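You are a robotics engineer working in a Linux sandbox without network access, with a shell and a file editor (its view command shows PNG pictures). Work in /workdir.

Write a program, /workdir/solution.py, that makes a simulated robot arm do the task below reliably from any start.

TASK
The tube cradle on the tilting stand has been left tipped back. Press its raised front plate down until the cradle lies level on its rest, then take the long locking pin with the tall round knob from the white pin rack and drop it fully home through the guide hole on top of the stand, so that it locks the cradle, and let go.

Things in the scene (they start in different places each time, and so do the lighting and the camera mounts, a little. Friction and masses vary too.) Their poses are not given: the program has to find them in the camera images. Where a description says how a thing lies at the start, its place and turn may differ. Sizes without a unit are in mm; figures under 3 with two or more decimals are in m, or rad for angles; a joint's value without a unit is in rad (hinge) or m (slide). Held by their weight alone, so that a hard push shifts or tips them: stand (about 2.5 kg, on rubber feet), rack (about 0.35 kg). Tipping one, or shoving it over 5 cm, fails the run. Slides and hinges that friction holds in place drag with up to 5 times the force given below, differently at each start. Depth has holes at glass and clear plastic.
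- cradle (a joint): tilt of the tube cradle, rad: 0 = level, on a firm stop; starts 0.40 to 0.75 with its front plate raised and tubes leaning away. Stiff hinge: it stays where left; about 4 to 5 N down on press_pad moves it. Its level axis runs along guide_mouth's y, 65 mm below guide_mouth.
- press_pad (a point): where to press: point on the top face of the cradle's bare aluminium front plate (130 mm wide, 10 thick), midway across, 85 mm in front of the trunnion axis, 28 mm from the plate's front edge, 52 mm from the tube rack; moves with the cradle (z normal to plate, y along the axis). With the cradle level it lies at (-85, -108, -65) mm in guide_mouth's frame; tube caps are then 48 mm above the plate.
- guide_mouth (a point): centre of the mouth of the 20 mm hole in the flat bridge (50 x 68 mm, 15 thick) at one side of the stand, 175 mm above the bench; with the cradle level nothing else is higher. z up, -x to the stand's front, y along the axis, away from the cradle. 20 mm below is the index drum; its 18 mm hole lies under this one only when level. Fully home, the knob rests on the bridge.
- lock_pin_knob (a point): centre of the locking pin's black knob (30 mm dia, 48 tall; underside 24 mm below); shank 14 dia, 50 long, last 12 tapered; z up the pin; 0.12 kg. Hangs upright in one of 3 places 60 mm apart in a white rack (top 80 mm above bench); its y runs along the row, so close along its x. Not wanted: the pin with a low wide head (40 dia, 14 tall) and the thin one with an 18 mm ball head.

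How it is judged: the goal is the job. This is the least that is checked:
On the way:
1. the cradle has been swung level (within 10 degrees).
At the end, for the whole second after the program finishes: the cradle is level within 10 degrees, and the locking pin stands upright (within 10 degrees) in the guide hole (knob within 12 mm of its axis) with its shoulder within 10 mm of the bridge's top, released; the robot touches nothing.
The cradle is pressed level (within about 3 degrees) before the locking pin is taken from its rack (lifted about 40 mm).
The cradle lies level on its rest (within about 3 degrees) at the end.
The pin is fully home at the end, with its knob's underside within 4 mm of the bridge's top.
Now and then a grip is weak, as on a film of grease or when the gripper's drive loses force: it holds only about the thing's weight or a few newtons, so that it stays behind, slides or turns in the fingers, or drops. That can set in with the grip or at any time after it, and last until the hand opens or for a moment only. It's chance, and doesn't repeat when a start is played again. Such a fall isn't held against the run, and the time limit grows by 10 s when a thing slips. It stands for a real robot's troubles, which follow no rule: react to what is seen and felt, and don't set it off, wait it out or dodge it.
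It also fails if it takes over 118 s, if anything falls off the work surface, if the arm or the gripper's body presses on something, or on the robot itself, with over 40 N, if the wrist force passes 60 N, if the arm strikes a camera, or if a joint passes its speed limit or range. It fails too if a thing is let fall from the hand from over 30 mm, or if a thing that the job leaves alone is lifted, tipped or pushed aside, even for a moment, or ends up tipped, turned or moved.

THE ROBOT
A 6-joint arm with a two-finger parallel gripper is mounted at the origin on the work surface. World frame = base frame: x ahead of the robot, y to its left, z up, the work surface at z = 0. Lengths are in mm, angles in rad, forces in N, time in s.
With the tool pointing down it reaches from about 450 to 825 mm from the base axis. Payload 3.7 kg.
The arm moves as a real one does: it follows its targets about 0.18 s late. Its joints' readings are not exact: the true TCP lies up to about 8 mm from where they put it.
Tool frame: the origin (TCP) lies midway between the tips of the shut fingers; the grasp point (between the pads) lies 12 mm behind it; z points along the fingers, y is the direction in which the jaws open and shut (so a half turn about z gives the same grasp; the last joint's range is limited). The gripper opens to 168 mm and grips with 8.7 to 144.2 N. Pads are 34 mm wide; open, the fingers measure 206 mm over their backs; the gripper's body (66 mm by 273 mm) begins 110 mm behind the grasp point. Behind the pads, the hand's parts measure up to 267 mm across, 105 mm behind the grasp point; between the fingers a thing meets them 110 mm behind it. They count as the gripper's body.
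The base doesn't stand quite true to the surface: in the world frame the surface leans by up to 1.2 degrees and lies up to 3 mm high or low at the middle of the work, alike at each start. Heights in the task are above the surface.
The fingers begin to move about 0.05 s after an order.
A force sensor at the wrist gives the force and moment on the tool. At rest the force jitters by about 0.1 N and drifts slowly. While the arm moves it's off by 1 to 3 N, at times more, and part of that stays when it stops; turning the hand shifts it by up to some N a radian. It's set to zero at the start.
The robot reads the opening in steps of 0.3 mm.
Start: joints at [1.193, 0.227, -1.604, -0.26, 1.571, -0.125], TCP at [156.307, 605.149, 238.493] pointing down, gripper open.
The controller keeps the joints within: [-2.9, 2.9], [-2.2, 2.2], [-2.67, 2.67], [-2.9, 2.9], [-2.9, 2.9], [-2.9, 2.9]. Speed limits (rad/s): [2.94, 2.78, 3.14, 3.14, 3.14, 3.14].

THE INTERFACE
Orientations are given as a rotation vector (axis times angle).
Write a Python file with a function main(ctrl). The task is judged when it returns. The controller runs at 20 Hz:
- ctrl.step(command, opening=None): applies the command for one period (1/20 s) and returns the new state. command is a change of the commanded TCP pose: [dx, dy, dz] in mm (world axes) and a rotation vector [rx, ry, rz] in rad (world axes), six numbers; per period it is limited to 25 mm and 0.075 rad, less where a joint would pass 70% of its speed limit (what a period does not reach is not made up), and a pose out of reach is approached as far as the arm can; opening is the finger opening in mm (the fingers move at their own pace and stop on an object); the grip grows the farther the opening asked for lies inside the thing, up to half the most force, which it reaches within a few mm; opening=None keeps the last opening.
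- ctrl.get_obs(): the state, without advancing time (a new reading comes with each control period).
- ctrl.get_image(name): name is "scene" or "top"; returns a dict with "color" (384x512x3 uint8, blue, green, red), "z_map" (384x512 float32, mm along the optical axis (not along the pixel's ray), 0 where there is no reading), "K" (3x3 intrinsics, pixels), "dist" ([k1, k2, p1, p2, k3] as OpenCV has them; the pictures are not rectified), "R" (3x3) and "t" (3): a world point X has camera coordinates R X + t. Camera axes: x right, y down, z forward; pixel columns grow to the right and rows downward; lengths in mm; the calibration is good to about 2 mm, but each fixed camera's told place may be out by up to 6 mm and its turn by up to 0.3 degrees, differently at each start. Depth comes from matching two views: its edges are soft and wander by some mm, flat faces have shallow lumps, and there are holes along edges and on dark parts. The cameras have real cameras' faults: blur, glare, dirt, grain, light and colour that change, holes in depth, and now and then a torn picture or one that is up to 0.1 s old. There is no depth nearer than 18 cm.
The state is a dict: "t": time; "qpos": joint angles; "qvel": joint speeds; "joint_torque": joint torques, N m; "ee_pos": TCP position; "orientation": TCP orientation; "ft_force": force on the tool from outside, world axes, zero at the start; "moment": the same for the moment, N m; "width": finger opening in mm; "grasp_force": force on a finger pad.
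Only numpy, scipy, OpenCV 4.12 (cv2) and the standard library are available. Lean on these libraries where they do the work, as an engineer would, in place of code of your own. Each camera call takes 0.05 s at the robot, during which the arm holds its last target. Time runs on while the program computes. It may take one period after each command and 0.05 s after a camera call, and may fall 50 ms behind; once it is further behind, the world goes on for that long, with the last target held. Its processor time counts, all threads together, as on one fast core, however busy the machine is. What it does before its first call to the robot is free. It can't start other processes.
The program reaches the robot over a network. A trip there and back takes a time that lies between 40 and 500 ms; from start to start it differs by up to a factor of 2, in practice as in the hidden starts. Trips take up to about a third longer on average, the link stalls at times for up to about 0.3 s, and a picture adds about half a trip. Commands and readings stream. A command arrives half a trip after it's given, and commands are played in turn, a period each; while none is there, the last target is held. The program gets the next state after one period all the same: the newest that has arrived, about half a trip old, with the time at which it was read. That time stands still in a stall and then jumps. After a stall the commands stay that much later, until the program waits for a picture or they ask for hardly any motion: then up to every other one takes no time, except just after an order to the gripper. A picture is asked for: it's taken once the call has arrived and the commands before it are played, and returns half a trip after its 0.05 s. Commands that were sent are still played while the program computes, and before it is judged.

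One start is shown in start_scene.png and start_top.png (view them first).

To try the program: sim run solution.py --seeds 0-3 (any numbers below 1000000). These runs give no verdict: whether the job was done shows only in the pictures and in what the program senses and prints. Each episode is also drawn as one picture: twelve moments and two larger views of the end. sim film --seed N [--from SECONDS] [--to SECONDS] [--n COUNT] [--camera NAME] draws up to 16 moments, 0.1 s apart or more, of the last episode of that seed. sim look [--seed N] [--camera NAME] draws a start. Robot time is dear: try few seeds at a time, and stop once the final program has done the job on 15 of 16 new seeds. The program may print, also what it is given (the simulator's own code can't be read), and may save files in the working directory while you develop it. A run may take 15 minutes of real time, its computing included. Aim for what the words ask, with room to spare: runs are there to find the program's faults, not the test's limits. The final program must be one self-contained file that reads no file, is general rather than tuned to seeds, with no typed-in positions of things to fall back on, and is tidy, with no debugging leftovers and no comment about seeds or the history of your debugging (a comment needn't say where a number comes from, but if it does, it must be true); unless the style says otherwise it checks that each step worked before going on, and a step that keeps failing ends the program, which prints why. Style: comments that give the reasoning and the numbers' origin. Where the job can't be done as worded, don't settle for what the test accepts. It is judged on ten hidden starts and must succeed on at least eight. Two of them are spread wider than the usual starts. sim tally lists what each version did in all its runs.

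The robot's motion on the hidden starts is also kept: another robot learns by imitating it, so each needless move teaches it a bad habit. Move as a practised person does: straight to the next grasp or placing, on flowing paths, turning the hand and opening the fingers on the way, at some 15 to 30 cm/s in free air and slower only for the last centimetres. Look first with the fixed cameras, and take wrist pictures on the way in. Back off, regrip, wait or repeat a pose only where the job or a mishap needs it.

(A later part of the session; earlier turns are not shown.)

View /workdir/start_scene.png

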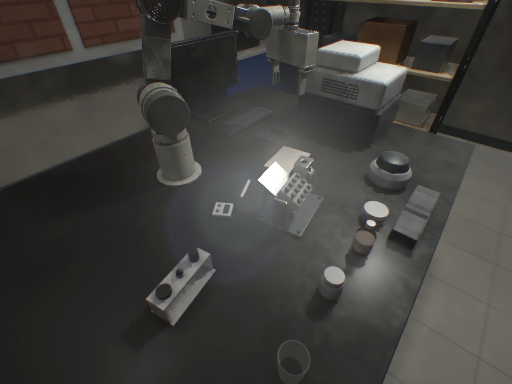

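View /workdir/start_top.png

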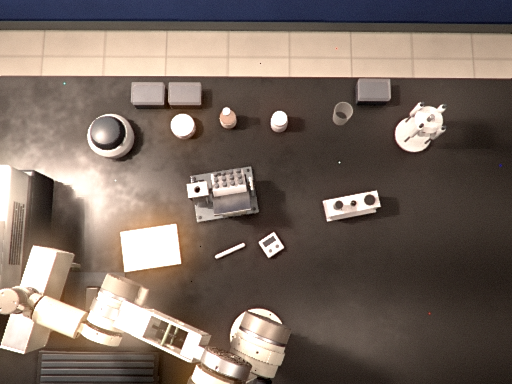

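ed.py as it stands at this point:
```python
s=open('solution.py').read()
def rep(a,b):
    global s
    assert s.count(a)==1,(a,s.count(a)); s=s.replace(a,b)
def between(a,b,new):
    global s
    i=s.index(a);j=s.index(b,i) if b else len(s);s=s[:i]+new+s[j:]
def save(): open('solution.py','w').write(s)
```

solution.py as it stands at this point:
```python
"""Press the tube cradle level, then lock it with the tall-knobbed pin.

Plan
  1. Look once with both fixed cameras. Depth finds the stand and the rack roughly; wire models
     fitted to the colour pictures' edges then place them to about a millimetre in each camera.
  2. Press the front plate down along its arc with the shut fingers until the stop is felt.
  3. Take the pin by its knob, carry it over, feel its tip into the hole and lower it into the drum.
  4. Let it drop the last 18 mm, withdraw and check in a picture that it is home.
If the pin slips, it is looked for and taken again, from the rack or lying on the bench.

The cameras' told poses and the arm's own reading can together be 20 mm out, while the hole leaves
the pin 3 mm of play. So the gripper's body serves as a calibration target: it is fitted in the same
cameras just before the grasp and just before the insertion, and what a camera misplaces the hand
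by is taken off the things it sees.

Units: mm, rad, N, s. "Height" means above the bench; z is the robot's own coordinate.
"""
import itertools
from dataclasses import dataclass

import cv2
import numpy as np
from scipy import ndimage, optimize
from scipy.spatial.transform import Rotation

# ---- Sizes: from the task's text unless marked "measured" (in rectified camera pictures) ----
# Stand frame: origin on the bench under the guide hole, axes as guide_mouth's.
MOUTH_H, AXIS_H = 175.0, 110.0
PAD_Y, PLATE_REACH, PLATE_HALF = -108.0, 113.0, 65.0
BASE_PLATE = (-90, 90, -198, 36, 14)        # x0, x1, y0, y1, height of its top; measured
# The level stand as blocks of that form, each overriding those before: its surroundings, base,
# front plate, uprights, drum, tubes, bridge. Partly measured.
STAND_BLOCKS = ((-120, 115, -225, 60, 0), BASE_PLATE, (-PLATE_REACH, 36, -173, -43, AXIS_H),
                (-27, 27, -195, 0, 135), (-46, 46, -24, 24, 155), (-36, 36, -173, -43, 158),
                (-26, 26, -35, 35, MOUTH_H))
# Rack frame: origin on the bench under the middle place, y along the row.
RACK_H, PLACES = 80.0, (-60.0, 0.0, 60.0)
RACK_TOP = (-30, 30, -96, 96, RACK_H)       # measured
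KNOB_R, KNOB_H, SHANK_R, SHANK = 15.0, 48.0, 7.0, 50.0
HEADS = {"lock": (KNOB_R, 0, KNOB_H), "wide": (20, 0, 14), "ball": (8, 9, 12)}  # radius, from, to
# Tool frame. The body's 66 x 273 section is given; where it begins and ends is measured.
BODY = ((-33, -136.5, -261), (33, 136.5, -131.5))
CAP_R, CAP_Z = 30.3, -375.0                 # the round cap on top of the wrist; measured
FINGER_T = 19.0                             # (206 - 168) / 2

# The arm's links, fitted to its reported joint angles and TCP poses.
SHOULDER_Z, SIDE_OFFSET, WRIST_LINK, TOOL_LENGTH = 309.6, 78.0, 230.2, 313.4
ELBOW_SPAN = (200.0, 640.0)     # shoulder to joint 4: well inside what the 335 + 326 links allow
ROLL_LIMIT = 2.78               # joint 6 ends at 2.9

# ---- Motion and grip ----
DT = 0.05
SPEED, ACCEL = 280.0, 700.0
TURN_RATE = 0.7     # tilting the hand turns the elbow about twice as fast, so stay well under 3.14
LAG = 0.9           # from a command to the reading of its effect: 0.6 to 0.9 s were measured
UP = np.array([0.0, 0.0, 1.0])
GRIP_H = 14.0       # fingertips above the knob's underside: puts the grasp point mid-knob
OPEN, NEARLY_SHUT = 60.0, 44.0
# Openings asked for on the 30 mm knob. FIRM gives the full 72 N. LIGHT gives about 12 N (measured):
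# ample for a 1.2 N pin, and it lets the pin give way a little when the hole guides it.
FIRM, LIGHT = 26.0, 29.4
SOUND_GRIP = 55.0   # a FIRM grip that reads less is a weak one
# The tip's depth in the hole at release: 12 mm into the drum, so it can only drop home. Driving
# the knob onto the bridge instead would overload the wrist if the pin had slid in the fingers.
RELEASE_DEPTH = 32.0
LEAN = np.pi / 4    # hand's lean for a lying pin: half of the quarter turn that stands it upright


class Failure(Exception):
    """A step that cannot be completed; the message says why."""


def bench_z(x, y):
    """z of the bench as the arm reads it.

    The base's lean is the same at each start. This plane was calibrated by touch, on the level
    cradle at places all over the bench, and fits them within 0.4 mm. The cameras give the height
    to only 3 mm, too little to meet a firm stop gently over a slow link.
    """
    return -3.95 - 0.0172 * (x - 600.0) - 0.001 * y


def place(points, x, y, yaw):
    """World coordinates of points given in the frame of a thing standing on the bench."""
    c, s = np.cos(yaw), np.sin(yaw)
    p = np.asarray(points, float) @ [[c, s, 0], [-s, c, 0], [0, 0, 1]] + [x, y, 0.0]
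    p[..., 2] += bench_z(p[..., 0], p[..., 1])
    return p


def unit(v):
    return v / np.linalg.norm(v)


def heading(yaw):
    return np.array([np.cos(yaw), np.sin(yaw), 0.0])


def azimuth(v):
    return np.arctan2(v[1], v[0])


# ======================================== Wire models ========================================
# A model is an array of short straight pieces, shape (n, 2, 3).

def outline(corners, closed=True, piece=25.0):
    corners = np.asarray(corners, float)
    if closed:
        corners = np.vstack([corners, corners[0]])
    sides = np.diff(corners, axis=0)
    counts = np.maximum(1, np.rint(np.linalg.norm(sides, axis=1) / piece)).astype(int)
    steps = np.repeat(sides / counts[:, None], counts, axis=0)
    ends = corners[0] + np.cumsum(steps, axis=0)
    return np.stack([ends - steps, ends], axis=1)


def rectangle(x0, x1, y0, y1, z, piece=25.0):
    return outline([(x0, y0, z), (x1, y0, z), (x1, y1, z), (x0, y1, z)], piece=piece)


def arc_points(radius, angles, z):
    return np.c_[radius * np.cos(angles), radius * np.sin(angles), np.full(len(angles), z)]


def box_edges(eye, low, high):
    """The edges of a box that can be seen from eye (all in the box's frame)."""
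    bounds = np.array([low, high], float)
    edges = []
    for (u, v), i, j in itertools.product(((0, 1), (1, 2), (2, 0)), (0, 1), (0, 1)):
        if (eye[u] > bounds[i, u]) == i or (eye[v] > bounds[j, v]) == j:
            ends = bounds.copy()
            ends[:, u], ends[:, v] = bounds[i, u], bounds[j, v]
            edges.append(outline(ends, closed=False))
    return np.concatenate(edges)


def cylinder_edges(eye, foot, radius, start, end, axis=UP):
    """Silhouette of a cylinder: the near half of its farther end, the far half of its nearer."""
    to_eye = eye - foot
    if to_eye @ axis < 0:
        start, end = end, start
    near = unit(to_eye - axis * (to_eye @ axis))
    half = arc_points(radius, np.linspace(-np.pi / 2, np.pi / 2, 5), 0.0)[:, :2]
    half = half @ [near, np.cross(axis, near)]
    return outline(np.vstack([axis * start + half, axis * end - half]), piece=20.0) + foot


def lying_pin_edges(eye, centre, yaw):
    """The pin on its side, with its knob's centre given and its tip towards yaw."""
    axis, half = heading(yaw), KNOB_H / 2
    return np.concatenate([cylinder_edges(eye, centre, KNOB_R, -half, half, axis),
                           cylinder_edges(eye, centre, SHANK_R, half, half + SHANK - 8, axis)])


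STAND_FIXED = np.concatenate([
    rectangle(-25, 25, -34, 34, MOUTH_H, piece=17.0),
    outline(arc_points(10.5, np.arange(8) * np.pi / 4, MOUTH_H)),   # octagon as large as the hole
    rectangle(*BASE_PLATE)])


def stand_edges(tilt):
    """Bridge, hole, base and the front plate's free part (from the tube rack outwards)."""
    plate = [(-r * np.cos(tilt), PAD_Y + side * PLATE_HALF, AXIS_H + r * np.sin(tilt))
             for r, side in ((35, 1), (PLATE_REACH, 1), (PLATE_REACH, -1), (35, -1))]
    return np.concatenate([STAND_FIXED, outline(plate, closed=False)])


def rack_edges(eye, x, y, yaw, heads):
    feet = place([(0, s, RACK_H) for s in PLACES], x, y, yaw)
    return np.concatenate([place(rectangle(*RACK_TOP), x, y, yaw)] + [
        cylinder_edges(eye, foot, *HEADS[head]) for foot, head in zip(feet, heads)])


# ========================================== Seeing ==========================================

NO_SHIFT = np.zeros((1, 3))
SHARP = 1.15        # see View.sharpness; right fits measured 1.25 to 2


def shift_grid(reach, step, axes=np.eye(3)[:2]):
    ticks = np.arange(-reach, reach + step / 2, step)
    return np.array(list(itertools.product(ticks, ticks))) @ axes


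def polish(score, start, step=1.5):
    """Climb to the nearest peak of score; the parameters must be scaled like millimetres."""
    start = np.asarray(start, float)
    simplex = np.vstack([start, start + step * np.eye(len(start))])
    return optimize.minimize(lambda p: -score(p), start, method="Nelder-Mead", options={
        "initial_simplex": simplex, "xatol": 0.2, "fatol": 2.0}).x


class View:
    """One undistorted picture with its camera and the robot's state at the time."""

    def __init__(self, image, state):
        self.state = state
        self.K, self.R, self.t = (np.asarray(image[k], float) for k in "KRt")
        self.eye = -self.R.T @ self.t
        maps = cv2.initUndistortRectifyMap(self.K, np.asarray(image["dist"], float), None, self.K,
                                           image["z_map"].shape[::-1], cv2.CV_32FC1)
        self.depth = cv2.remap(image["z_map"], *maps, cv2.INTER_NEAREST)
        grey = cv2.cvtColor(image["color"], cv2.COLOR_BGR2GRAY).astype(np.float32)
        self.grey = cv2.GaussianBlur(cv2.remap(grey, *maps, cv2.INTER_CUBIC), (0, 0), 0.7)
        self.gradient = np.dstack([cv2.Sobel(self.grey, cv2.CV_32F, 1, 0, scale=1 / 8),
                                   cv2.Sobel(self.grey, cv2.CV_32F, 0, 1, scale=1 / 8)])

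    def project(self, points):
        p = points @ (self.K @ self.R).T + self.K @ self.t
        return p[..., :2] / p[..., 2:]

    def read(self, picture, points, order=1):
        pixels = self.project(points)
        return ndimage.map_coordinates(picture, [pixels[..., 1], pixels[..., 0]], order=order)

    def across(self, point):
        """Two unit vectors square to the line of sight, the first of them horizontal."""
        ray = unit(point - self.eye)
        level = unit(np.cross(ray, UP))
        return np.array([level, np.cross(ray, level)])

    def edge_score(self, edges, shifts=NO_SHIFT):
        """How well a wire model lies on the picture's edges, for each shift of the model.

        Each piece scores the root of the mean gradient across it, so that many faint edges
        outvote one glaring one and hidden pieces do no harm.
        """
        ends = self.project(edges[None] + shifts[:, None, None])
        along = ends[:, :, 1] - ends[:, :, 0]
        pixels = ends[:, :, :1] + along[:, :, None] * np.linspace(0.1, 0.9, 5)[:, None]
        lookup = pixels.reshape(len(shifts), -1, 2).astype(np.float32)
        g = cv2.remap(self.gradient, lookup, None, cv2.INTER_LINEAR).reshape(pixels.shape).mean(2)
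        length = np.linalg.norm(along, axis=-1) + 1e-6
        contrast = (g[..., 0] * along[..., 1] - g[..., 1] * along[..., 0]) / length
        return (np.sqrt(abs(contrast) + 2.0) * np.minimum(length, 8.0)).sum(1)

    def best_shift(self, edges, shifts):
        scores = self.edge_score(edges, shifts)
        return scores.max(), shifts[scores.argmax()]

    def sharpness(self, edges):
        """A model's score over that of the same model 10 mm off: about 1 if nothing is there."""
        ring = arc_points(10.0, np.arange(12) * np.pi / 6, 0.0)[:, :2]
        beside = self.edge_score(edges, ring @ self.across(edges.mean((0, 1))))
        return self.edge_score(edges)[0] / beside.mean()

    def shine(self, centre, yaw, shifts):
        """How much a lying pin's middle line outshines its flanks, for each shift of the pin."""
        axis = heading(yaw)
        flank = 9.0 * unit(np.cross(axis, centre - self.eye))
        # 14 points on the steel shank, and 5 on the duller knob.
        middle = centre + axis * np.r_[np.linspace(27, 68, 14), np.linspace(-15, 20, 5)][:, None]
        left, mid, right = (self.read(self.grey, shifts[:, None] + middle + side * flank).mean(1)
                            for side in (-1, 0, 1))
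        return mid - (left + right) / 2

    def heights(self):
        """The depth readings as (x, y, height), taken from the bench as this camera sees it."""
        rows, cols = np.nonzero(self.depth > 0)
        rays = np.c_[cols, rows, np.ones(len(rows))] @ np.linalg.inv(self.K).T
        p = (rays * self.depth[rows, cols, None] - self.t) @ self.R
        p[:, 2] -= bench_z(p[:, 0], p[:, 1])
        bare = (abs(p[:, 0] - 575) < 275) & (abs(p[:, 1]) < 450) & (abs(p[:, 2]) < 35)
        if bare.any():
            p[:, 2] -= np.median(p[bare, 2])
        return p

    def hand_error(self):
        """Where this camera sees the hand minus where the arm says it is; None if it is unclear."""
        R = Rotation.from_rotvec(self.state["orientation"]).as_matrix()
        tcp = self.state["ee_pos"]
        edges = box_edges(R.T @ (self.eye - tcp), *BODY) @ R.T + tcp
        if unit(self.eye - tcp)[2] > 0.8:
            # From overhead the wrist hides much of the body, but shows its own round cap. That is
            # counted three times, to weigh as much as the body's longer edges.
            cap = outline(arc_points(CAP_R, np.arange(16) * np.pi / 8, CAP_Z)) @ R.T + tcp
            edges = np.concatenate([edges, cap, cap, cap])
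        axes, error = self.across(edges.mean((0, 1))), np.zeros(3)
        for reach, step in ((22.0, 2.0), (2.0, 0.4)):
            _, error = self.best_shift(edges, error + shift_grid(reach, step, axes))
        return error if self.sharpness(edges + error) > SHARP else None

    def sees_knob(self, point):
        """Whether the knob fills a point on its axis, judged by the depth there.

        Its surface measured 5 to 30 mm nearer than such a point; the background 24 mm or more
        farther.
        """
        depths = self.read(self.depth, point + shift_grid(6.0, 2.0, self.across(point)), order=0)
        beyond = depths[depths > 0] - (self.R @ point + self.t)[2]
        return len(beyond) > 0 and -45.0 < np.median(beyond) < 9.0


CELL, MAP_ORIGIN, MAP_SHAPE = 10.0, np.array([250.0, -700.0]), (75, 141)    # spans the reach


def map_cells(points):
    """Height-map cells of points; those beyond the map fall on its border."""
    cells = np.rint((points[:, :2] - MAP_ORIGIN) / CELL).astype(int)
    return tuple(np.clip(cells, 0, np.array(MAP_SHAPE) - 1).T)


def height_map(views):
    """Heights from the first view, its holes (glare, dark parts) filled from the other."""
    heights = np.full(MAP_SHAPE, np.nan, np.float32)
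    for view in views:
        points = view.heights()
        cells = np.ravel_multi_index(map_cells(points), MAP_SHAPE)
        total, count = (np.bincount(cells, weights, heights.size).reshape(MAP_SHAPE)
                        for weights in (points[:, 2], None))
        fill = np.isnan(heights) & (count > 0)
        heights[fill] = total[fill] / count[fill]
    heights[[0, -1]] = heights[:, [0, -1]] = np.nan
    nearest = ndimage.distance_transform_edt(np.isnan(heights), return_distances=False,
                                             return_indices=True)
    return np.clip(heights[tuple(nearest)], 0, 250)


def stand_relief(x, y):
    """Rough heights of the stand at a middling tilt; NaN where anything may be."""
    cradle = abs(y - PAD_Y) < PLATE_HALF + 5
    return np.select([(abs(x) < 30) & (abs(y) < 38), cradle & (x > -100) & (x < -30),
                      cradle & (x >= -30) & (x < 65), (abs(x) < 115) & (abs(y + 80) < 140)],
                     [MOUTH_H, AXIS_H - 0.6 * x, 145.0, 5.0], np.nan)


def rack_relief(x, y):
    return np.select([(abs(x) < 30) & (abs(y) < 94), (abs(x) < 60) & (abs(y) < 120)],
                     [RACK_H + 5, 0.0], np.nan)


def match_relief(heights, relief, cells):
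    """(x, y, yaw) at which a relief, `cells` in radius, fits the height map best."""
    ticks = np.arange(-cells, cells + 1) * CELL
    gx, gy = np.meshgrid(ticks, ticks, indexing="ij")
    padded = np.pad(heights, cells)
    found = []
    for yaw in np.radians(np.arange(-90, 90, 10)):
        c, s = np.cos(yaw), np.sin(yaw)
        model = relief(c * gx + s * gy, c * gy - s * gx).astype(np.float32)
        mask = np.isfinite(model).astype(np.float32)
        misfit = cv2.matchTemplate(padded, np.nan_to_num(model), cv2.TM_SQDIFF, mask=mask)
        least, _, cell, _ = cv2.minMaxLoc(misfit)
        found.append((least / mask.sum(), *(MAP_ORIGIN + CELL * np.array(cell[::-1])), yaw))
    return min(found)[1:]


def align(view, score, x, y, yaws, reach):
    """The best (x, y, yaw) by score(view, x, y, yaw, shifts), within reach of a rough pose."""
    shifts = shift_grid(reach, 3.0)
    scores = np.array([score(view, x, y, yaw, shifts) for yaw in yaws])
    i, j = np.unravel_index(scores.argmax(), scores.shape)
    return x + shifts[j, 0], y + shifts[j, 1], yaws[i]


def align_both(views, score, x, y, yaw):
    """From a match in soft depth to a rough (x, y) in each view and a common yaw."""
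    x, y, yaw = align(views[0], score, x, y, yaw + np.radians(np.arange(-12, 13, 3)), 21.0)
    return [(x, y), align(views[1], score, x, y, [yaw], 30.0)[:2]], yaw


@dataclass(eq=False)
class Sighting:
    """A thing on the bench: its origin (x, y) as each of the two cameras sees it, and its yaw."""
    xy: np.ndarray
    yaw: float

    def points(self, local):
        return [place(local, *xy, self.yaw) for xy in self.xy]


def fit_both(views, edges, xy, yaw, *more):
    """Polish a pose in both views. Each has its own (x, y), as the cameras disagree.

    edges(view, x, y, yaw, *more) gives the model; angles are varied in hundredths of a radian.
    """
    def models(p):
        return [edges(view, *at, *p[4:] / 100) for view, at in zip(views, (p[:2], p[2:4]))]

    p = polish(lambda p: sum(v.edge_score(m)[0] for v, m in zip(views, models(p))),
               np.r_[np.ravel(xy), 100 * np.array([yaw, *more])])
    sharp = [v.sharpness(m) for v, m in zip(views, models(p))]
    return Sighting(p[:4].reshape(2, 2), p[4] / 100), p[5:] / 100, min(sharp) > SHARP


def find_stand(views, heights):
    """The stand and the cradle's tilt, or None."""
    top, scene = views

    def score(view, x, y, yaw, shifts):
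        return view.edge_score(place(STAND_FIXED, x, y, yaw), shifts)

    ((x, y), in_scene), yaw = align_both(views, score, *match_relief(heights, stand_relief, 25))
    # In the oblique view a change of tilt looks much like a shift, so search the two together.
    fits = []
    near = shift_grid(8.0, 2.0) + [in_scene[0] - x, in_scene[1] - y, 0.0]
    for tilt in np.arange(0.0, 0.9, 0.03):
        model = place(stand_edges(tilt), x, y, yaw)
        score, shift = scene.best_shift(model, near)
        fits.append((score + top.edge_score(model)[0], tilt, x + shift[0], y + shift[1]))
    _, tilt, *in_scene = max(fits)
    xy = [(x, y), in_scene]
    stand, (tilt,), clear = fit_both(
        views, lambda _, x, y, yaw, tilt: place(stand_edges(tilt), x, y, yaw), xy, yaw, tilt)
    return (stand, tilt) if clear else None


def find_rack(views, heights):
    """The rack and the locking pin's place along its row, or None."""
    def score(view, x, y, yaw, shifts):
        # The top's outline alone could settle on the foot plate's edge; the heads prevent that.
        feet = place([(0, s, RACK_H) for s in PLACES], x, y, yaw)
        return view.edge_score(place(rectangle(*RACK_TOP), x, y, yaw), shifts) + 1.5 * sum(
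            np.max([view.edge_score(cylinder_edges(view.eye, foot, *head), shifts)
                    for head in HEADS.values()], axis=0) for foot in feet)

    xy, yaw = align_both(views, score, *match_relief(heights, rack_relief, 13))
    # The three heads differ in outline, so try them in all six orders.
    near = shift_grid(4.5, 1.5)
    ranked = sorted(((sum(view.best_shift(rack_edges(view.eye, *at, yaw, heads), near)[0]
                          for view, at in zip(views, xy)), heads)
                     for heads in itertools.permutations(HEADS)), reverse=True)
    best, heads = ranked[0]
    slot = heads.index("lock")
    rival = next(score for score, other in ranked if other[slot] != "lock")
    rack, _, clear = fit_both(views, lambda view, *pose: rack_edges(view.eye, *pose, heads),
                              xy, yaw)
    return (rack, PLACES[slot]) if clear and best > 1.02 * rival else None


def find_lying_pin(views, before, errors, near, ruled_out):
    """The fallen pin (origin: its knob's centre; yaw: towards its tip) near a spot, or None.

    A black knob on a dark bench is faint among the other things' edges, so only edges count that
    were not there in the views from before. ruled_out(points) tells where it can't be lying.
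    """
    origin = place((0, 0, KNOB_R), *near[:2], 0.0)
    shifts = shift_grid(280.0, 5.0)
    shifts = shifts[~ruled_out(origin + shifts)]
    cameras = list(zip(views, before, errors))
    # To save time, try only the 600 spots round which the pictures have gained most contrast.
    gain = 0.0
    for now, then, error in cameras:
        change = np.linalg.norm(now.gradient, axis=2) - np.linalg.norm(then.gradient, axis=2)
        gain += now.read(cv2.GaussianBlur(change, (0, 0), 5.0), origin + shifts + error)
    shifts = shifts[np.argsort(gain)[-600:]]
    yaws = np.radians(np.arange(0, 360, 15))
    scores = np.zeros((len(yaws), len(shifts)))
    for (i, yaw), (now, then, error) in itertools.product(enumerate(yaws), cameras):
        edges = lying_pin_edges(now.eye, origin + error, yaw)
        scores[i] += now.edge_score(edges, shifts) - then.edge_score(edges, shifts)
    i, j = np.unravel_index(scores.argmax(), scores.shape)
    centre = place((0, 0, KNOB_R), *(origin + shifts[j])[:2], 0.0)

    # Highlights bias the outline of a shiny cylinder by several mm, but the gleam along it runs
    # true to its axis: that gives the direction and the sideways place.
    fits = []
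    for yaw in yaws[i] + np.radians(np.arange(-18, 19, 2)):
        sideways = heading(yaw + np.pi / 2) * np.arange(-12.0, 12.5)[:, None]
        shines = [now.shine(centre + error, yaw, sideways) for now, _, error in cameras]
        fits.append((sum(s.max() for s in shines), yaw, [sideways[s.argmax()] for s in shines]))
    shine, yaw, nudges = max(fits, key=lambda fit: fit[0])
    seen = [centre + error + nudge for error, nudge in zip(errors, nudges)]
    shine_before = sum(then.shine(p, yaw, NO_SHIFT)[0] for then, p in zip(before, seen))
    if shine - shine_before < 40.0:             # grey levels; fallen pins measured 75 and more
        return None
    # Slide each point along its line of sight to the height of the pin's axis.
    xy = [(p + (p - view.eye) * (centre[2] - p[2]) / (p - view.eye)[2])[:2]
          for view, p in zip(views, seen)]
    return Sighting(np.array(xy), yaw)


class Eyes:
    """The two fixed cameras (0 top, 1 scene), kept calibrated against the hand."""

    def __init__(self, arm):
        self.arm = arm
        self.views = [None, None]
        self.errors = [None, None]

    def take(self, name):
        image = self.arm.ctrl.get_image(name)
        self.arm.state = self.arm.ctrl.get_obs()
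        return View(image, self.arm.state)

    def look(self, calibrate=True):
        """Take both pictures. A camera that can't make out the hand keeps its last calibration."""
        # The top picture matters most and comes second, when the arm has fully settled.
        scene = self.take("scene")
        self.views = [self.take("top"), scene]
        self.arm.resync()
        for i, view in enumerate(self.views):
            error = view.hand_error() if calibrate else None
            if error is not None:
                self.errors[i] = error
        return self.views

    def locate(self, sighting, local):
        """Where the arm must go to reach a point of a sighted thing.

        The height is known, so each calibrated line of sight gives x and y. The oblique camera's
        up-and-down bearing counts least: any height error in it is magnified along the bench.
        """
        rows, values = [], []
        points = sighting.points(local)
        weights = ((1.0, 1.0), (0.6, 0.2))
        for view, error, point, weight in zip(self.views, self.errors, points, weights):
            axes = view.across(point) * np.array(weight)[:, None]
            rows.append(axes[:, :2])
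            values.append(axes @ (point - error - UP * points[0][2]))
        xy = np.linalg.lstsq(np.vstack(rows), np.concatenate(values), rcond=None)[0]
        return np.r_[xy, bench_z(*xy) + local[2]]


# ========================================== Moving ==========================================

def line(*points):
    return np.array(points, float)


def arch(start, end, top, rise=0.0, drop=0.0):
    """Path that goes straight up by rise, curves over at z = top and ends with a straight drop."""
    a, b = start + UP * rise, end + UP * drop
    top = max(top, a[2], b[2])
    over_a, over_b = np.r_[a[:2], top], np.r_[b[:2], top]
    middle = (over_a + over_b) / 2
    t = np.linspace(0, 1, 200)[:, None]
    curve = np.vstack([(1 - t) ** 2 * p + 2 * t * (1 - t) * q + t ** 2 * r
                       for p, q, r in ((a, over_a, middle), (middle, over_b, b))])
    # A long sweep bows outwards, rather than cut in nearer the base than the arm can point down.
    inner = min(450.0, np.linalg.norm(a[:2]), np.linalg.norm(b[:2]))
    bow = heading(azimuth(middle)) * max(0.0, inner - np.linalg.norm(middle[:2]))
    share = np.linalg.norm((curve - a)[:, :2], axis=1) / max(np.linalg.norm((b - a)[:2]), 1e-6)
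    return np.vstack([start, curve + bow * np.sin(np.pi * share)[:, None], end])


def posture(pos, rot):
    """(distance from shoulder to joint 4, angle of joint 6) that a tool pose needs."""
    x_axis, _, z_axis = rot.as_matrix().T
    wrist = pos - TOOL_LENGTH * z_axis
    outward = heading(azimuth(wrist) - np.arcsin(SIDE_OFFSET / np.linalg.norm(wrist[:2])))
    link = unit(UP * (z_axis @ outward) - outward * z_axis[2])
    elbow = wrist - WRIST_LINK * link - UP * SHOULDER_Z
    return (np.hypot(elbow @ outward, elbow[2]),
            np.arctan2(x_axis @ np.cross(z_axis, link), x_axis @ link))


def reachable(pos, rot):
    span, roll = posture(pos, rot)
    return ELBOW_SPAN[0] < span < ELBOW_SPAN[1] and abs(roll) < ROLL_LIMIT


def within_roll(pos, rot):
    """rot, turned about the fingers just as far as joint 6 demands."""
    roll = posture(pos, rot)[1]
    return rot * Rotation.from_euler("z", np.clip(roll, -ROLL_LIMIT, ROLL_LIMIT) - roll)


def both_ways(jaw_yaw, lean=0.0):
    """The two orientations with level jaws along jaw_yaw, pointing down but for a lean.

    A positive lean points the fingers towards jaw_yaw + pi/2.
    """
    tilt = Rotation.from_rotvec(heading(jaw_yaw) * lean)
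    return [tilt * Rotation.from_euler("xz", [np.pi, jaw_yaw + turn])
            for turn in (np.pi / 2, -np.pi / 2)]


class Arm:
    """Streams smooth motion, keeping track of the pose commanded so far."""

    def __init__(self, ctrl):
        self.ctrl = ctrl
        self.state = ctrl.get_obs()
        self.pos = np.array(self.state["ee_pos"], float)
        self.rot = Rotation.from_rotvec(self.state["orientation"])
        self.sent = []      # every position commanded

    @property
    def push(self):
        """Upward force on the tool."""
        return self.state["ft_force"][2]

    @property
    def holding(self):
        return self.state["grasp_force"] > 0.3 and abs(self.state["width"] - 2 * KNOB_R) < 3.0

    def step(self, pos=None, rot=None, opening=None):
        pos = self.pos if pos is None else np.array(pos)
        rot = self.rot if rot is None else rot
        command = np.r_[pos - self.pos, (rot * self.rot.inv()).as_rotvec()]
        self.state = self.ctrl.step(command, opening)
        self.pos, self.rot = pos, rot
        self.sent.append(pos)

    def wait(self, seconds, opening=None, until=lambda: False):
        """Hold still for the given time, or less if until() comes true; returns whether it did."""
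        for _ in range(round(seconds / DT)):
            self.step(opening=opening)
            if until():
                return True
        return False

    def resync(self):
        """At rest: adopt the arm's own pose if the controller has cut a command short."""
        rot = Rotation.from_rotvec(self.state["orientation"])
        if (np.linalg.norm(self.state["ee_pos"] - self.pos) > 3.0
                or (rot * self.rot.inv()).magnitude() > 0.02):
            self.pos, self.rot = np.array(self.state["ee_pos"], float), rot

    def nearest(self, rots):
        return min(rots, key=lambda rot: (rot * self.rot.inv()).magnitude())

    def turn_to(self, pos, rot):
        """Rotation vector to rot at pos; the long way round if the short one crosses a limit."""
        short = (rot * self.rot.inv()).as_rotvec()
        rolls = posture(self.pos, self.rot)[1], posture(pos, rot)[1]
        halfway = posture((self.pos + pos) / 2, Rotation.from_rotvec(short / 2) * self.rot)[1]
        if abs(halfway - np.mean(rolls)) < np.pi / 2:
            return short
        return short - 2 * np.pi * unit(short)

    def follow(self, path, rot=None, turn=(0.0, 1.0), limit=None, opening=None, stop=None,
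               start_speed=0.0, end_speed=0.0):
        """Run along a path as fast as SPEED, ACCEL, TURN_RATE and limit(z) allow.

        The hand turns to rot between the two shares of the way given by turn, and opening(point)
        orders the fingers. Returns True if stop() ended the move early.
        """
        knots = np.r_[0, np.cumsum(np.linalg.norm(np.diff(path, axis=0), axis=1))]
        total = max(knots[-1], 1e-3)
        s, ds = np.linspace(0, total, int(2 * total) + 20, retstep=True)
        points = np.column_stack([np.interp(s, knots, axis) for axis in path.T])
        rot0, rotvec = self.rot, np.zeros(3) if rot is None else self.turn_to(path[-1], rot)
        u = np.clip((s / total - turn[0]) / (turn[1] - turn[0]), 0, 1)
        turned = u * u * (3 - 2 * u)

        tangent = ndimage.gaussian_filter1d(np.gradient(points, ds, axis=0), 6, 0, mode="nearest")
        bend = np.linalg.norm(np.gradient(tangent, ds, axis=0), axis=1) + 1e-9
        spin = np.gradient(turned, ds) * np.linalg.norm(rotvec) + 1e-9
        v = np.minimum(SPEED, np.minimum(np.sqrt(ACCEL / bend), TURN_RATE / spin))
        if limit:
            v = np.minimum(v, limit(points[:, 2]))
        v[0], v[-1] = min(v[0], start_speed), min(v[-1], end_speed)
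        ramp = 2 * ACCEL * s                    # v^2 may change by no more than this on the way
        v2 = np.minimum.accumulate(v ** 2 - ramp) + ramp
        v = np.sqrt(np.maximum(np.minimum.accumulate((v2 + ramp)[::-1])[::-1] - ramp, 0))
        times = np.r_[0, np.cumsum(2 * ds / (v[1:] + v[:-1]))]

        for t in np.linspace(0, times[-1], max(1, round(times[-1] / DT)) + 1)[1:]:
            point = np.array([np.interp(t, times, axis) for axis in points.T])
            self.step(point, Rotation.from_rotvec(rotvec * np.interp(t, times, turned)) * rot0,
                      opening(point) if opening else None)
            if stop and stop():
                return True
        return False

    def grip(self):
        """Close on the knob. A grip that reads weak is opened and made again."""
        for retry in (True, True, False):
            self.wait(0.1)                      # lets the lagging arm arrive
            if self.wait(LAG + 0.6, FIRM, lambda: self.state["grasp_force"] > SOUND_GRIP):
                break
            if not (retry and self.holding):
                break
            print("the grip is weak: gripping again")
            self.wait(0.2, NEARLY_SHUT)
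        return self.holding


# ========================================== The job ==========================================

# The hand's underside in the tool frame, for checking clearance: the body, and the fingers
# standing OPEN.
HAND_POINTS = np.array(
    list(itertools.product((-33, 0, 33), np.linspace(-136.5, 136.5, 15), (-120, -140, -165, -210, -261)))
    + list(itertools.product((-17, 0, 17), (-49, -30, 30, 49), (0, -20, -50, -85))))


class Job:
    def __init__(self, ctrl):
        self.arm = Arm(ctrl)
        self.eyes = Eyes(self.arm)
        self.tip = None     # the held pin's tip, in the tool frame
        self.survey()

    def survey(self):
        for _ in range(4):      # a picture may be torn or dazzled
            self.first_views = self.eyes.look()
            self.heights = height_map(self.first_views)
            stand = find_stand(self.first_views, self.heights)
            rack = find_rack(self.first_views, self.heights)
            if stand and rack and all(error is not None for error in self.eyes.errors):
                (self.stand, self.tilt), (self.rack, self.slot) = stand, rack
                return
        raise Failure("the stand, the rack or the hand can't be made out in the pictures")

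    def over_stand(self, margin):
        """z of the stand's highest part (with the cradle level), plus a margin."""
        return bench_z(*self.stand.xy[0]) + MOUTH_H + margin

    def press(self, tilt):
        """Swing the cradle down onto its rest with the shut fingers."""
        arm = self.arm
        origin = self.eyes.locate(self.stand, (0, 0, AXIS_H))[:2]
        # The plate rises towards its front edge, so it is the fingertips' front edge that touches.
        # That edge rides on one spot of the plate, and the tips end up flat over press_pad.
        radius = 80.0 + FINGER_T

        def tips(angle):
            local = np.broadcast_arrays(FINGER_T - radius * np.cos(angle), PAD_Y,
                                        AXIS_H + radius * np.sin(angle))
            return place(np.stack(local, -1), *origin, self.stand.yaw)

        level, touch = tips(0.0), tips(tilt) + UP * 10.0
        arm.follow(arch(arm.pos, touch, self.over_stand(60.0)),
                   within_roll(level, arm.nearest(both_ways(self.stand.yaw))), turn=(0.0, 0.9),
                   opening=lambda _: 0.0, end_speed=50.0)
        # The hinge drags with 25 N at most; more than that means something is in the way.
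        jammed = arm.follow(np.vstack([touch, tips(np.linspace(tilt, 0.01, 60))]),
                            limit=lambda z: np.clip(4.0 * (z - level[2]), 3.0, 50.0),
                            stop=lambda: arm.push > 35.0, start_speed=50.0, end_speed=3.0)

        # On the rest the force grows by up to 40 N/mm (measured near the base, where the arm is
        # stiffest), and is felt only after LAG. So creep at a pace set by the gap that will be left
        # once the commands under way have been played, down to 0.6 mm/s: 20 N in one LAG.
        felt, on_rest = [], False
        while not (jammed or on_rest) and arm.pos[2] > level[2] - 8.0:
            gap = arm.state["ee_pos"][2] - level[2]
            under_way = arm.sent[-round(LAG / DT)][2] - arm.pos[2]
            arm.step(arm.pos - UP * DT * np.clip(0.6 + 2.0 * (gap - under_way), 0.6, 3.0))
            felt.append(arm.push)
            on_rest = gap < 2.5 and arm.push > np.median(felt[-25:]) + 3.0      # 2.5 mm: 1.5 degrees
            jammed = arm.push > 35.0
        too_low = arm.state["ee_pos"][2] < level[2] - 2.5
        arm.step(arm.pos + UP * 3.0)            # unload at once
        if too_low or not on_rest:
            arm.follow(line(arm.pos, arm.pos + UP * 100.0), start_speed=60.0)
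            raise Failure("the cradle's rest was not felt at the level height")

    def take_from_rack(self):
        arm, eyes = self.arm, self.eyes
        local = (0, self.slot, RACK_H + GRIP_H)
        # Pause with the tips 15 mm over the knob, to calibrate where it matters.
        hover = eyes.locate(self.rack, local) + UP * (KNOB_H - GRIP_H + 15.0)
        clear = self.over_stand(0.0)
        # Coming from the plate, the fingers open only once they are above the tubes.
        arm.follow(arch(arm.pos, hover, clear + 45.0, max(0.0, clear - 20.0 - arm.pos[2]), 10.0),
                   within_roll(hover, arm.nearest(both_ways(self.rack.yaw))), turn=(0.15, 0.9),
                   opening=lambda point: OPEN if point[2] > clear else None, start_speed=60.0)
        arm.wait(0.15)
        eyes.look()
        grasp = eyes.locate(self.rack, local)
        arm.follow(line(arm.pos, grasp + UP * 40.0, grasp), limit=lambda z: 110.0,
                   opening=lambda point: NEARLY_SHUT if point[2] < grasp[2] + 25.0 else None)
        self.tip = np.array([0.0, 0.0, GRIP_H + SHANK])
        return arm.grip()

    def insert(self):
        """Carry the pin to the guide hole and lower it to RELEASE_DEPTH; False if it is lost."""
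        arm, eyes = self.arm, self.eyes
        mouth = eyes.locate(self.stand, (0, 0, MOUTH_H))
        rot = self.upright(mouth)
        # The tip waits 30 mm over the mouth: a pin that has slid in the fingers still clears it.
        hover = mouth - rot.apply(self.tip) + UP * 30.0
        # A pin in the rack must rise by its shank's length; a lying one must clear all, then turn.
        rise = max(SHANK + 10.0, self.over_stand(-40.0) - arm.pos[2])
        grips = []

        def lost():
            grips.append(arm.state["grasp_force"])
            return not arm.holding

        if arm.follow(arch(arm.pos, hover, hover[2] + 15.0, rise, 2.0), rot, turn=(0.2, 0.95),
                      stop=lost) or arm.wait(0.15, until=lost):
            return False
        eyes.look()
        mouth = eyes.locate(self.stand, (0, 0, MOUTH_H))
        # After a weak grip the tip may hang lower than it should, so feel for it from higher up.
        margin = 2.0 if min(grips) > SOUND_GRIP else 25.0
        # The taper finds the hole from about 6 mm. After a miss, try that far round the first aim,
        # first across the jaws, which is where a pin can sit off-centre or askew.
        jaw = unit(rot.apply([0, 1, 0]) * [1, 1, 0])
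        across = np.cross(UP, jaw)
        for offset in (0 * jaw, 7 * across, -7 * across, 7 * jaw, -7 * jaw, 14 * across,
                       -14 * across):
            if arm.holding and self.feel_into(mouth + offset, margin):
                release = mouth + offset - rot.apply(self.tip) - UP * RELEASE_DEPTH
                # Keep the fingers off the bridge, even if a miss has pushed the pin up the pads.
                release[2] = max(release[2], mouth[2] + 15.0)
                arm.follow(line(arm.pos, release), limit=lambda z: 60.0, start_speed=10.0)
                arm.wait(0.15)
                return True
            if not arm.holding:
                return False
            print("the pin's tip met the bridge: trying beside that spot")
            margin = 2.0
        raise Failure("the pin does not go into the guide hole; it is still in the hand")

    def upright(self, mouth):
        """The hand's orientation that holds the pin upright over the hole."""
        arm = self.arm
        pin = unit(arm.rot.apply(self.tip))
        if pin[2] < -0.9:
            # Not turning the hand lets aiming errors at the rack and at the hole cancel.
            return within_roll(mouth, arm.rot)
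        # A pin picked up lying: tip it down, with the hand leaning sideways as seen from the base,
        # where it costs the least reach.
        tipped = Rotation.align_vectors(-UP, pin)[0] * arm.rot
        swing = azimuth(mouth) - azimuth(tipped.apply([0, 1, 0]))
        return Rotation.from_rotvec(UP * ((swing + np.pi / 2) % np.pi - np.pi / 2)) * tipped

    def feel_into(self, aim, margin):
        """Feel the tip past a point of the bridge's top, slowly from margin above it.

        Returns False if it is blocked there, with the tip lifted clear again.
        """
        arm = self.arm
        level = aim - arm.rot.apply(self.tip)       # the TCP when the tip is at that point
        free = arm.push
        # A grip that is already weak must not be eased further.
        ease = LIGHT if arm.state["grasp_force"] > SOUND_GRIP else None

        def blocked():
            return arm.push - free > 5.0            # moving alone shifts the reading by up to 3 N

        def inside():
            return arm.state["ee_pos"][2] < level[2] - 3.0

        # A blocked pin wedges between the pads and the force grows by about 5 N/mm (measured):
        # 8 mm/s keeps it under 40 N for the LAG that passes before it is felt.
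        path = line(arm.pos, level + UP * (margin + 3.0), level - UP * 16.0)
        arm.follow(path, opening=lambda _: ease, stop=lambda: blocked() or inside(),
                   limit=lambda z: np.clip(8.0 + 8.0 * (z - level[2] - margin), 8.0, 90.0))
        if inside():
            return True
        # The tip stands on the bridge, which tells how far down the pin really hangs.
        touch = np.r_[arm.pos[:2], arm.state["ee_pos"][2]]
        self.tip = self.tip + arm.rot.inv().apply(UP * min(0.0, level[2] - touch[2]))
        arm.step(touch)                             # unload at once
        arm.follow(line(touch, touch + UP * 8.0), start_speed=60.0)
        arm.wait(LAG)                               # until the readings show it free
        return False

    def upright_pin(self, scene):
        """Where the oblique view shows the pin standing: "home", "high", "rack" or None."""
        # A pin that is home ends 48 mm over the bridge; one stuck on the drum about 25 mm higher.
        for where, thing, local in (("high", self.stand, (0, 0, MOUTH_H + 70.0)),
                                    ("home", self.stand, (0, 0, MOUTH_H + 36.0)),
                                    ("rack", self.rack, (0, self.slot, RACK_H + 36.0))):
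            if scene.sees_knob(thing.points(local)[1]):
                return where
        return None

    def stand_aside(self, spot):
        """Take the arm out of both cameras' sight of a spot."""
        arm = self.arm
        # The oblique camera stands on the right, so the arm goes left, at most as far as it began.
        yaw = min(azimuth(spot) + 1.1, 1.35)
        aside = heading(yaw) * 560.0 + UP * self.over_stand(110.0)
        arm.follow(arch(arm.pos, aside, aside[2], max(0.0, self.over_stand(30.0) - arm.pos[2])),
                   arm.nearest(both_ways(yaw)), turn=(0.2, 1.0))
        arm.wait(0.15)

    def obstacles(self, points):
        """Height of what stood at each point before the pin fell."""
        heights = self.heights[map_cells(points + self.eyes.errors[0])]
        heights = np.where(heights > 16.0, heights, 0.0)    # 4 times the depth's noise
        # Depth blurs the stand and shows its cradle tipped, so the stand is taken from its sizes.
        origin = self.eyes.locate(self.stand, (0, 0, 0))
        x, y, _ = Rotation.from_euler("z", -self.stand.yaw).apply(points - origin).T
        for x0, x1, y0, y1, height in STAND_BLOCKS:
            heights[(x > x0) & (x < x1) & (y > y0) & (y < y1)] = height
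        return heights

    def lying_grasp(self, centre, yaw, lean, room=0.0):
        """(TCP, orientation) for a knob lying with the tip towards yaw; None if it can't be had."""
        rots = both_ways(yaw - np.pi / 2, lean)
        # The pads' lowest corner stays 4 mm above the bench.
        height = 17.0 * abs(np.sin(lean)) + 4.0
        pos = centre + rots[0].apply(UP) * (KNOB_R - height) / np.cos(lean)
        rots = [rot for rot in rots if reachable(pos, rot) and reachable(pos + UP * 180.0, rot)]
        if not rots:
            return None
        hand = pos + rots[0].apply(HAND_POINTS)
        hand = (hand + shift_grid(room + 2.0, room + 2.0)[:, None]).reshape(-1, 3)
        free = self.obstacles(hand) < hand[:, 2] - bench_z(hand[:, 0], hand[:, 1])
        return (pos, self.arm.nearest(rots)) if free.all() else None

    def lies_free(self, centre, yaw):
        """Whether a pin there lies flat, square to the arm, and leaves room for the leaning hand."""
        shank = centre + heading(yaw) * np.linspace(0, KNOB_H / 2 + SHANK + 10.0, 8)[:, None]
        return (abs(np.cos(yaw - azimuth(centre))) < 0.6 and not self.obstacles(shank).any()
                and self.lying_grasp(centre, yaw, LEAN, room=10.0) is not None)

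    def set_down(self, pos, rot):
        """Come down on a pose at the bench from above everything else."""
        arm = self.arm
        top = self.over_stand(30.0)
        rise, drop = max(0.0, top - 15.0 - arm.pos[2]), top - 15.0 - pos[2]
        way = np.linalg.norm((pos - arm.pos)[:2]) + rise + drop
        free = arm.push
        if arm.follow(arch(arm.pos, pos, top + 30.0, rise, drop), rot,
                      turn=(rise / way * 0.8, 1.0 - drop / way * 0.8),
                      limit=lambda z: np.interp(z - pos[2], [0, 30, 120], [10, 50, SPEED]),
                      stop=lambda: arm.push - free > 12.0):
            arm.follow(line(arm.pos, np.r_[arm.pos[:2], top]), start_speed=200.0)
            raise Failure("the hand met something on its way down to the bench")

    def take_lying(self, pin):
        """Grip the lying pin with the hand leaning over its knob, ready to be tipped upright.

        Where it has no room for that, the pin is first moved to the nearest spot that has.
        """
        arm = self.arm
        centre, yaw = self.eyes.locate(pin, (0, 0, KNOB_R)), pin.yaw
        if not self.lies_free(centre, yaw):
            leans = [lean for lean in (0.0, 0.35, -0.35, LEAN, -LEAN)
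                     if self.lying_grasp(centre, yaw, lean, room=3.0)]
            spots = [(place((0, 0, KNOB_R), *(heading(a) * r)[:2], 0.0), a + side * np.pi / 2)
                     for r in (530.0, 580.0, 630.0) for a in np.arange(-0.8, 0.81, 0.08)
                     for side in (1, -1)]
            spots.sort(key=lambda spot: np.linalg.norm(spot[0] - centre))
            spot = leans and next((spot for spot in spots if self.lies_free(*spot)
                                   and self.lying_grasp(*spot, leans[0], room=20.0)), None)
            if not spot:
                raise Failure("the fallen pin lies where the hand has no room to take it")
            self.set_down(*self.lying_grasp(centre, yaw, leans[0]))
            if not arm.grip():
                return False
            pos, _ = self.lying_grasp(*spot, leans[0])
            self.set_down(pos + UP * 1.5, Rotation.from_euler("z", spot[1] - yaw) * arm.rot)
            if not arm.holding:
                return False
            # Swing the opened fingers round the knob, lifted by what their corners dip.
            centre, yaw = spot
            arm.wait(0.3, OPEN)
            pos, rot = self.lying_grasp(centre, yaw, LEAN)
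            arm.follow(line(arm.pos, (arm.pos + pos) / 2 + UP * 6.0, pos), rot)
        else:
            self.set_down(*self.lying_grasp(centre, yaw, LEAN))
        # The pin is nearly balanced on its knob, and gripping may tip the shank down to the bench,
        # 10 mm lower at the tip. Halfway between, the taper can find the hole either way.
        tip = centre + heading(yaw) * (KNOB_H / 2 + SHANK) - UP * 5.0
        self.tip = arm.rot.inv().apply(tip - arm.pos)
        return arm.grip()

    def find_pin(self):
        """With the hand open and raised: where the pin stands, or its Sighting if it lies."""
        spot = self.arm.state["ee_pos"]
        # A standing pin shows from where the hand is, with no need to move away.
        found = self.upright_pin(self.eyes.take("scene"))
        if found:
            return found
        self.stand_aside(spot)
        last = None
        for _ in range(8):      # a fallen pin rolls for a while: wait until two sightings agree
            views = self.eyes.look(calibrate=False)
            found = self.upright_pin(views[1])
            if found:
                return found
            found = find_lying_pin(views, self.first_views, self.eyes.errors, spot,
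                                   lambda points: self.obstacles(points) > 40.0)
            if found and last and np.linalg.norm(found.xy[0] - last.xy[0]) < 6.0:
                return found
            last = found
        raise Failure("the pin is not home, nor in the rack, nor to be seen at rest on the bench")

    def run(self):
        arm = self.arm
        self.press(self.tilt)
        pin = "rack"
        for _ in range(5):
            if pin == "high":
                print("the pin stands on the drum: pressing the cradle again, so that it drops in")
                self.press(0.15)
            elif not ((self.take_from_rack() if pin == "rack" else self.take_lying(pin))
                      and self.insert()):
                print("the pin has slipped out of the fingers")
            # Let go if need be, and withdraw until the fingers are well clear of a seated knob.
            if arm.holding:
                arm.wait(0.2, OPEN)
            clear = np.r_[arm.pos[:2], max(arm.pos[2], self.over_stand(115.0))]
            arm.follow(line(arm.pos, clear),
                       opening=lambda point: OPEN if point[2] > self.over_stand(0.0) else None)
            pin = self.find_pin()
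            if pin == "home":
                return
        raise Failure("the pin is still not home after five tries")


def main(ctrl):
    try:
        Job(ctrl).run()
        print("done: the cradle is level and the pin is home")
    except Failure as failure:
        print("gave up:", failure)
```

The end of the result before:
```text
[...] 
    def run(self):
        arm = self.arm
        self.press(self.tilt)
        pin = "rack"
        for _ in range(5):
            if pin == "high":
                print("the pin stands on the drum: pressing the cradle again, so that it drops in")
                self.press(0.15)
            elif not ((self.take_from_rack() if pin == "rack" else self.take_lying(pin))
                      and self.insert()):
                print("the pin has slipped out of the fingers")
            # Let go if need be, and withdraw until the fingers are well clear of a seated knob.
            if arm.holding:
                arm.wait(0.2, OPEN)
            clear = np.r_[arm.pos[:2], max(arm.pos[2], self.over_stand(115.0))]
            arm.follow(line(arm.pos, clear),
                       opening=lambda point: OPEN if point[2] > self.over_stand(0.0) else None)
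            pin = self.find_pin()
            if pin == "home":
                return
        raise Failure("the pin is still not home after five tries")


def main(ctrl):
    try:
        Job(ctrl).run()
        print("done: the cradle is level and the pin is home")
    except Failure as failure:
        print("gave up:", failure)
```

```bash
cd /workdir; python3 - <<'E'
from ed import *
# holding, debounced
rep('''        self.sent = []      # every position commanded
''','''        self.sent = []              # every position commanded
        self.last_held = -np.inf    # time of the last reading with the knob between the pads
''')
rep('''        return self.state["grasp_force"] > 0.3 and abs(self.state["width"] - 2 * KNOB_R) < 3.0
''','''        """A grip can fail for a moment and catch again; in 0.2 s a loose pin is long gone."""
        return self.state["t"] - self.last_held < 0.2
''')
rep('''        self.sent.append(pos)
''','''        self.sent.append(pos)
        if self.state["grasp_force"] > 0.3 and abs(self.state["width"] - 2 * KNOB_R) < 3.0:
            self.last_held = self.state["t"]
''')
rep('''        eyes.look()
        mouth = eyes.locate(self.stand, (0, 0, MOUTH_H))
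        # After a weak''','''        mouth = eyes.aim(self.stand, (0, 0, MOUTH_H))
        arm.step()      # a fresh reading of the grip
        # After a weak''')
rep("min(grips) > SOUND_GRIP",'min(*grips, arm.state["grasp_force"]) > SOUND_GRIP')
rep('''                arm.wait(0.15)
                return True
''','''                arm.wait(0.15)      # lets the lagging arm arrive
                arm.wait(0.2, OPEN)
                return True
''')
rep("Carry the pin to the guide hole and lower it to RELEASE_DEPTH; False if it is lost.","Carry the pin to the guide hole, lower it in and let go; False if it is lost first.")
between("            # Let go if need be","            pin = self.find_pin()",'''            # Withdraw until the fingers are well clear of a seated knob, also in the oblique view.
            clear = np.r_[arm.pos[:2], max(arm.pos[2], self.over_stand(125.0))]
            arm.follow(line(arm.pos, clear),
                       opening=lambda point: OPEN if point[2] > self.over_stand(0.0) else None)
''')
rep('''        # A standing pin shows from where the hand is, with no need to move away.
        found = self.upright_pin(self.eyes.take("scene"))
        if found:
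            return found
''','''        # A standing pin shows from where the hand is, unless the picture is torn.
        for _ in range(2):
            found = self.upright_pin(self.eyes.take("scene"))
            if found:
                return found
''')
rep("-45.0 < np.median","-36.0 < np.median")
rep('''        eyes.look()
        grasp = eyes.locate(self.rack, local)
''','''        grasp = eyes.aim(self.rack, local)
''')
rep("grasp[2] + 25.0","grasp[2] + 10.0")
# cameras
between("@dataclass","def find_stand",'''@dataclass(eq=False)
class Sighting:
    """A thing on the bench: its origin (x, y) as each of the two cameras sees it, and its yaw."""
    xy: np.ndarray
    yaw: float
    oblique: bool = True    # whether the oblique camera made it out; if not, xy repeats the top's

    def points(self, local):
        return [place(local, *xy, self.yaw) for xy in self.xy]


def fit_both(views, edges, xy, yaw, *more):
    """Polish a pose in both views. Each has its own (x, y), as the cameras disagree.

    edges(view, x, y, yaw, *more) gives the model; angles are varied in hundredths of a radian.
    Returns the Sighting (None if the top view doesn't show the thing) and the polished more.
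    """
    def models(p):
        return [edges(view, *at, *p[4:] / 100) for view, at in zip(views, (p[:2], p[2:4]))]

    p = polish(lambda p: sum(v.edge_score(m)[0] for v, m in zip(views, models(p))),
               np.r_[np.ravel(xy), 100 * np.array([yaw, *more])])
    from_top, oblique = (v.sharpness(m) > SHARP for v, m in zip(views, models(p)))
    sighting = Sighting(np.array([p[:2], p[2:4] if oblique else p[:2]]), p[4] / 100, oblique)
    return sighting if from_top else None, p[5:] / 100


''')
rep("stand, (tilt,), clear = fit_both(","stand, (tilt,) = fit_both(")
rep("    return (stand, tilt) if clear else None","    # The task gives 0.40 to 0.75 for the tilt; far from that, the fit has gone astray.\n    return (stand, tilt) if stand and 0.3 < tilt < 0.88 else None")
rep("np.arange(0.0, 0.9, 0.03)","np.arange(0.33, 0.85, 0.03)")
rep('''    rack, _, clear = fit_both(views, lambda view, *pose: rack_edges(view.eye, *pose, heads),
                              xy, yaw)
''','''    rack, _ = fit_both(views, lambda view, *pose: rack_edges(view.eye, *pose, heads), xy, yaw)
''')
rep("    return (rack, PLACES[slot]) if clear and best > 1.02 * rival else None","    # The right place won by 5 % or more in trials; a near tie is no answer.\n    return (rack, PLACES[slot]) if rack and best > 1.02 * rival else None")
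rep("self.errors = [None, None]","self.errors = [np.zeros(3), np.zeros(3)]")
rep("if stand and rack and all(error is not None for error in self.eyes.errors):","if stand and rack:")
rep("for _ in range(4):      # a picture","for _ in range(6):      # a picture")
rep("the stand, the rack or the hand can't","the stand or the rack can't")
rep("weights = ((1.0, 1.0), (0.6, 0.2))","weights = ((1.0, 1.0), (0.6, 0.2) if sighting.oblique else (0.0, 0.0))")
rep('''        return np.r_[xy, bench_z(*xy) + local[2]]
''','''        return np.r_[xy, bench_z(*xy) + local[2]]

    def aim(self, sighting, local):
        """Calibrate on the hand, which is close to a point, and then locate that point.

        The calibrated cameras agree within about 6 mm; if not, a picture was probably torn.
        """
        top, scene = sighting.points(local)
        for _ in range(3):
            sideways = self.look()[1].across(scene)[0]
            gap = sideways @ (scene - self.errors[1] - top + self.errors[0])
            if abs(gap) < 9.0 or not sighting.oblique:
                break
        return self.locate(sighting, local)
''')
rep("(0.0, 0.35, -0.35, LEAN, -LEAN)","sorted(np.linspace(-LEAN, LEAN, 13), key=abs)")
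rep("ELBOW_SPAN = (200.0, 640.0)     # shoulder to joint 4: well inside what the 335 + 326 links allow","ELBOW_SPAN = (175.0, 640.0)     # shoulder to joint 4: 20 mm inside what the elbow's range allows")
rep('''    list(itertools.product((-33, 0, 33), np.linspace(-136.5, 136.5, 15), (-120, -140, -165, -210, -261)))
''','''    list(itertools.product((-33, 0, 33), np.linspace(-136.5, 136.5, 15),
                           (-120, -140, -165, -210, -261)))
''')
rep('''            on_rest = gap < 2.5 and arm.push > np.median(felt[-25:]) + 3.0      # 2.5 mm: 1.5 degrees
''','''            # The rest shows as a step above the hinge's steady drag. 2.5 mm here is 1.5 degrees.
            on_rest = gap < 2.5 and arm.push > np.median(felt[-25:]) + 3.0
''')
rep("Whether a pin there lies flat, square to the arm, and leaves room for the leaning hand.","Whether a pin there lies flat, square to the arm, with room for the leaning hand.")
save()
E
awk 'length>100' solution.py
cat > cap2.py <<'E'
import pickle,time,os
def main(ctrl):
    o=ctrl.get_obs();ims=[(n,ctrl.get_image(n)) for n in ("top","scene")]
    pickle.dump((o,ims),open('data/more_%d_%d.pkl'%(time.time()*1000,os.getpid()),'wb'))
E
sim run cap2.py --seeds 100-123 | tail -1
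cat > off4.py <<'E'
import pickle,glob,time,numpy as np,solution as S
np.set_printoptions(precision=1,suppress=True,linewidth=200)
for f in sorted(glob.glob('data/more*')):
    o,ims=pickle.load(open(f,'rb'));vs=[S.View(im,o) for n,im in ims];e=[v.hand_error() for v in vs];H=S.height_map(vs);a=S.find_stand(vs,H);b=S.find_rack(vs,H)
    if not(a and b) or any(x is None for x in e): print(f,a,b,e);continue
    def gap(s,l):
        t,c=s.points(l);return vs[1].across(c)@(c-e[1]-t+e[0])
    sh=[v.sharpness(S.place(S.stand_edges(a[1]),*xy,a[0].yaw)) for v,xy in zip(vs,a[0].xy)]
    print(a[0].xy[0].round(),'%.2f %.2f'%(a[0].yaw,a[1]),a[0].oblique,gap(a[0],(0,0,175)),'%.2f %.2f |'%tuple(sh),b[0].xy[0].round(),'%.2f'%b[0].yaw,b[1],b[0].oblique,gap(b[0],(0,b[1],94)))
E
OMP_NUM_THREADS=1 python3 off4.py
```

```text
24 run
[ 607. -180.] 0.04 0.43 True [ 0.7 -2.3] 1.63 1.82 | [666.  86.] -0.06 60.0 True [-3.1 -3.3]
[618. 230.] -0.11 0.60 True [-4.1 -1.3] 1.62 1.43 | [ 652. -308.] 0.03 60.0 True [-2.9 -4.8]
[ 506. -129.] 0.18 0.68 True [-2.1 -0.7] 1.70 1.74 | [483. 192.] 0.08 -60.0 True [-1.8 -1.7]
[623. 328.] -0.23 0.68 True [0.5 2.9] 1.63 1.34 | [ 612. -196.] 0.20 -60.0 True [-2.9 -2.8]
[576. 284.] -0.20 0.74 True [-1.9 -2. ] 1.63 1.43 | [ 522. -236.] -0.05 -60.0 True [-2.2 -5.2]
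[638. 309.] -0.01 0.63 True [-1.5 -5. ] 1.63 1.29 | [ 616. -282.] 0.02 -60.0 True [ 1.9 -1.1]
[ 640. -193.] -0.02 0.50 True [3.  3.3] 1.54 1.80 | [640. 109.] -0.16 0.0 True [2.2 0.5]
[536. 241.] 0.11 0.57 True [-0.2  2.7] 1.66 1.34 | [ 536. -318.] 0.24 -60.0 True [ 0.6 -0.5]
[551. 279.] -0.08 0.42 True [-2.9  0. ] 1.66 1.41 | [ 494. -295.] 0.19 -60.0 True [ 3.8 -5.6]
[566.  37.] -0.01 0.68 True [-1.8 -4.7] 1.58 1.39 | [622. 321.] 0.10 -60.0 True [ 0.6 -3.9]
[656. -80.] -0.09 0.66 True [1.  0.6] 1.57 1.81 | [643. 284.] 0.00 -60.0 True [-0.  -0.4]
[605. 255.] 0.07 0.70 True [ 0.9 -2.3] 1.61 1.27 | [ 663. -280.] 0.23 60.0 True [ 5.1 -4.8]
[578. 345.] -0.25 0.45 True [-3.8 -4. ] 1.64 1.37 | [ 551. -210.] -0.12 -60.0 True [-3.4 -7. ]
[619. 197.] 0.05 0.71 True [-2.7 -4.4] 1.63 1.41 | [ 657. -265.] -0.17 0.0 True [ 1.6 -8. ]
[ 543. -136.] 0.10 0.56 True [2.8 6.5] 1.63 1.65 | [565. 135.] 0.00 60.0 True [0.3 3. ]
[ 402. -230.] 0.16 0.70 True [-1.4 -1.9] 1.62 1.77 | [477. 122.] -0.05 60.0 True [-2.2 -2.9]
[568. 311.] 0.22 0.47 True [ 2. -0.] 1.60 1.52 | [ 618. -236.] 0.02 60.0 True [ 2.5 -2. ]
[582. 302.] -0.07 0.63 True [-0.1 -2.7] 1.57 1.26 | [ 545. -214.] -0.06 0.0 True [ 2.1 -2.1]
[ 498. -163.] -0.15 0.58 True [ 3.4 -2.8] 1.57 1.75 | [517. 222.] 0.21 60.0 True [-1.8 -4.6]
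[614. 260.] -0.18 0.62 True [-2.3 -0. ] 1.63 1.34 | [ 580. -324.] -0.25 0.0 True [-3.4 -4.5]
[603. 259.] 0.07 0.53 True [-2.3 -0.7] 1.63 1.41 | [ 590. -229.] -0.07 60.0 True [-1.9 -3.9]
[464. 216.] 0.03 0.68 True [-0.   0.2] 1.68 1.38 | [ 465. -273.] -0.06 60.0 True [ 3.5 -3.3]
[595. 319.] -0.16 0.52 True [ 3.  -2.7] 1.62 1.34 | [ 579. -182.] -0.21 0.0 True [ 4.4 -3.5]
[540.  10.] -0.16 0.57 True [-5.9  1.6] 1.61 1.39 | [563. 263.] -0.11 60.0 True [-4.2  1. ]
```

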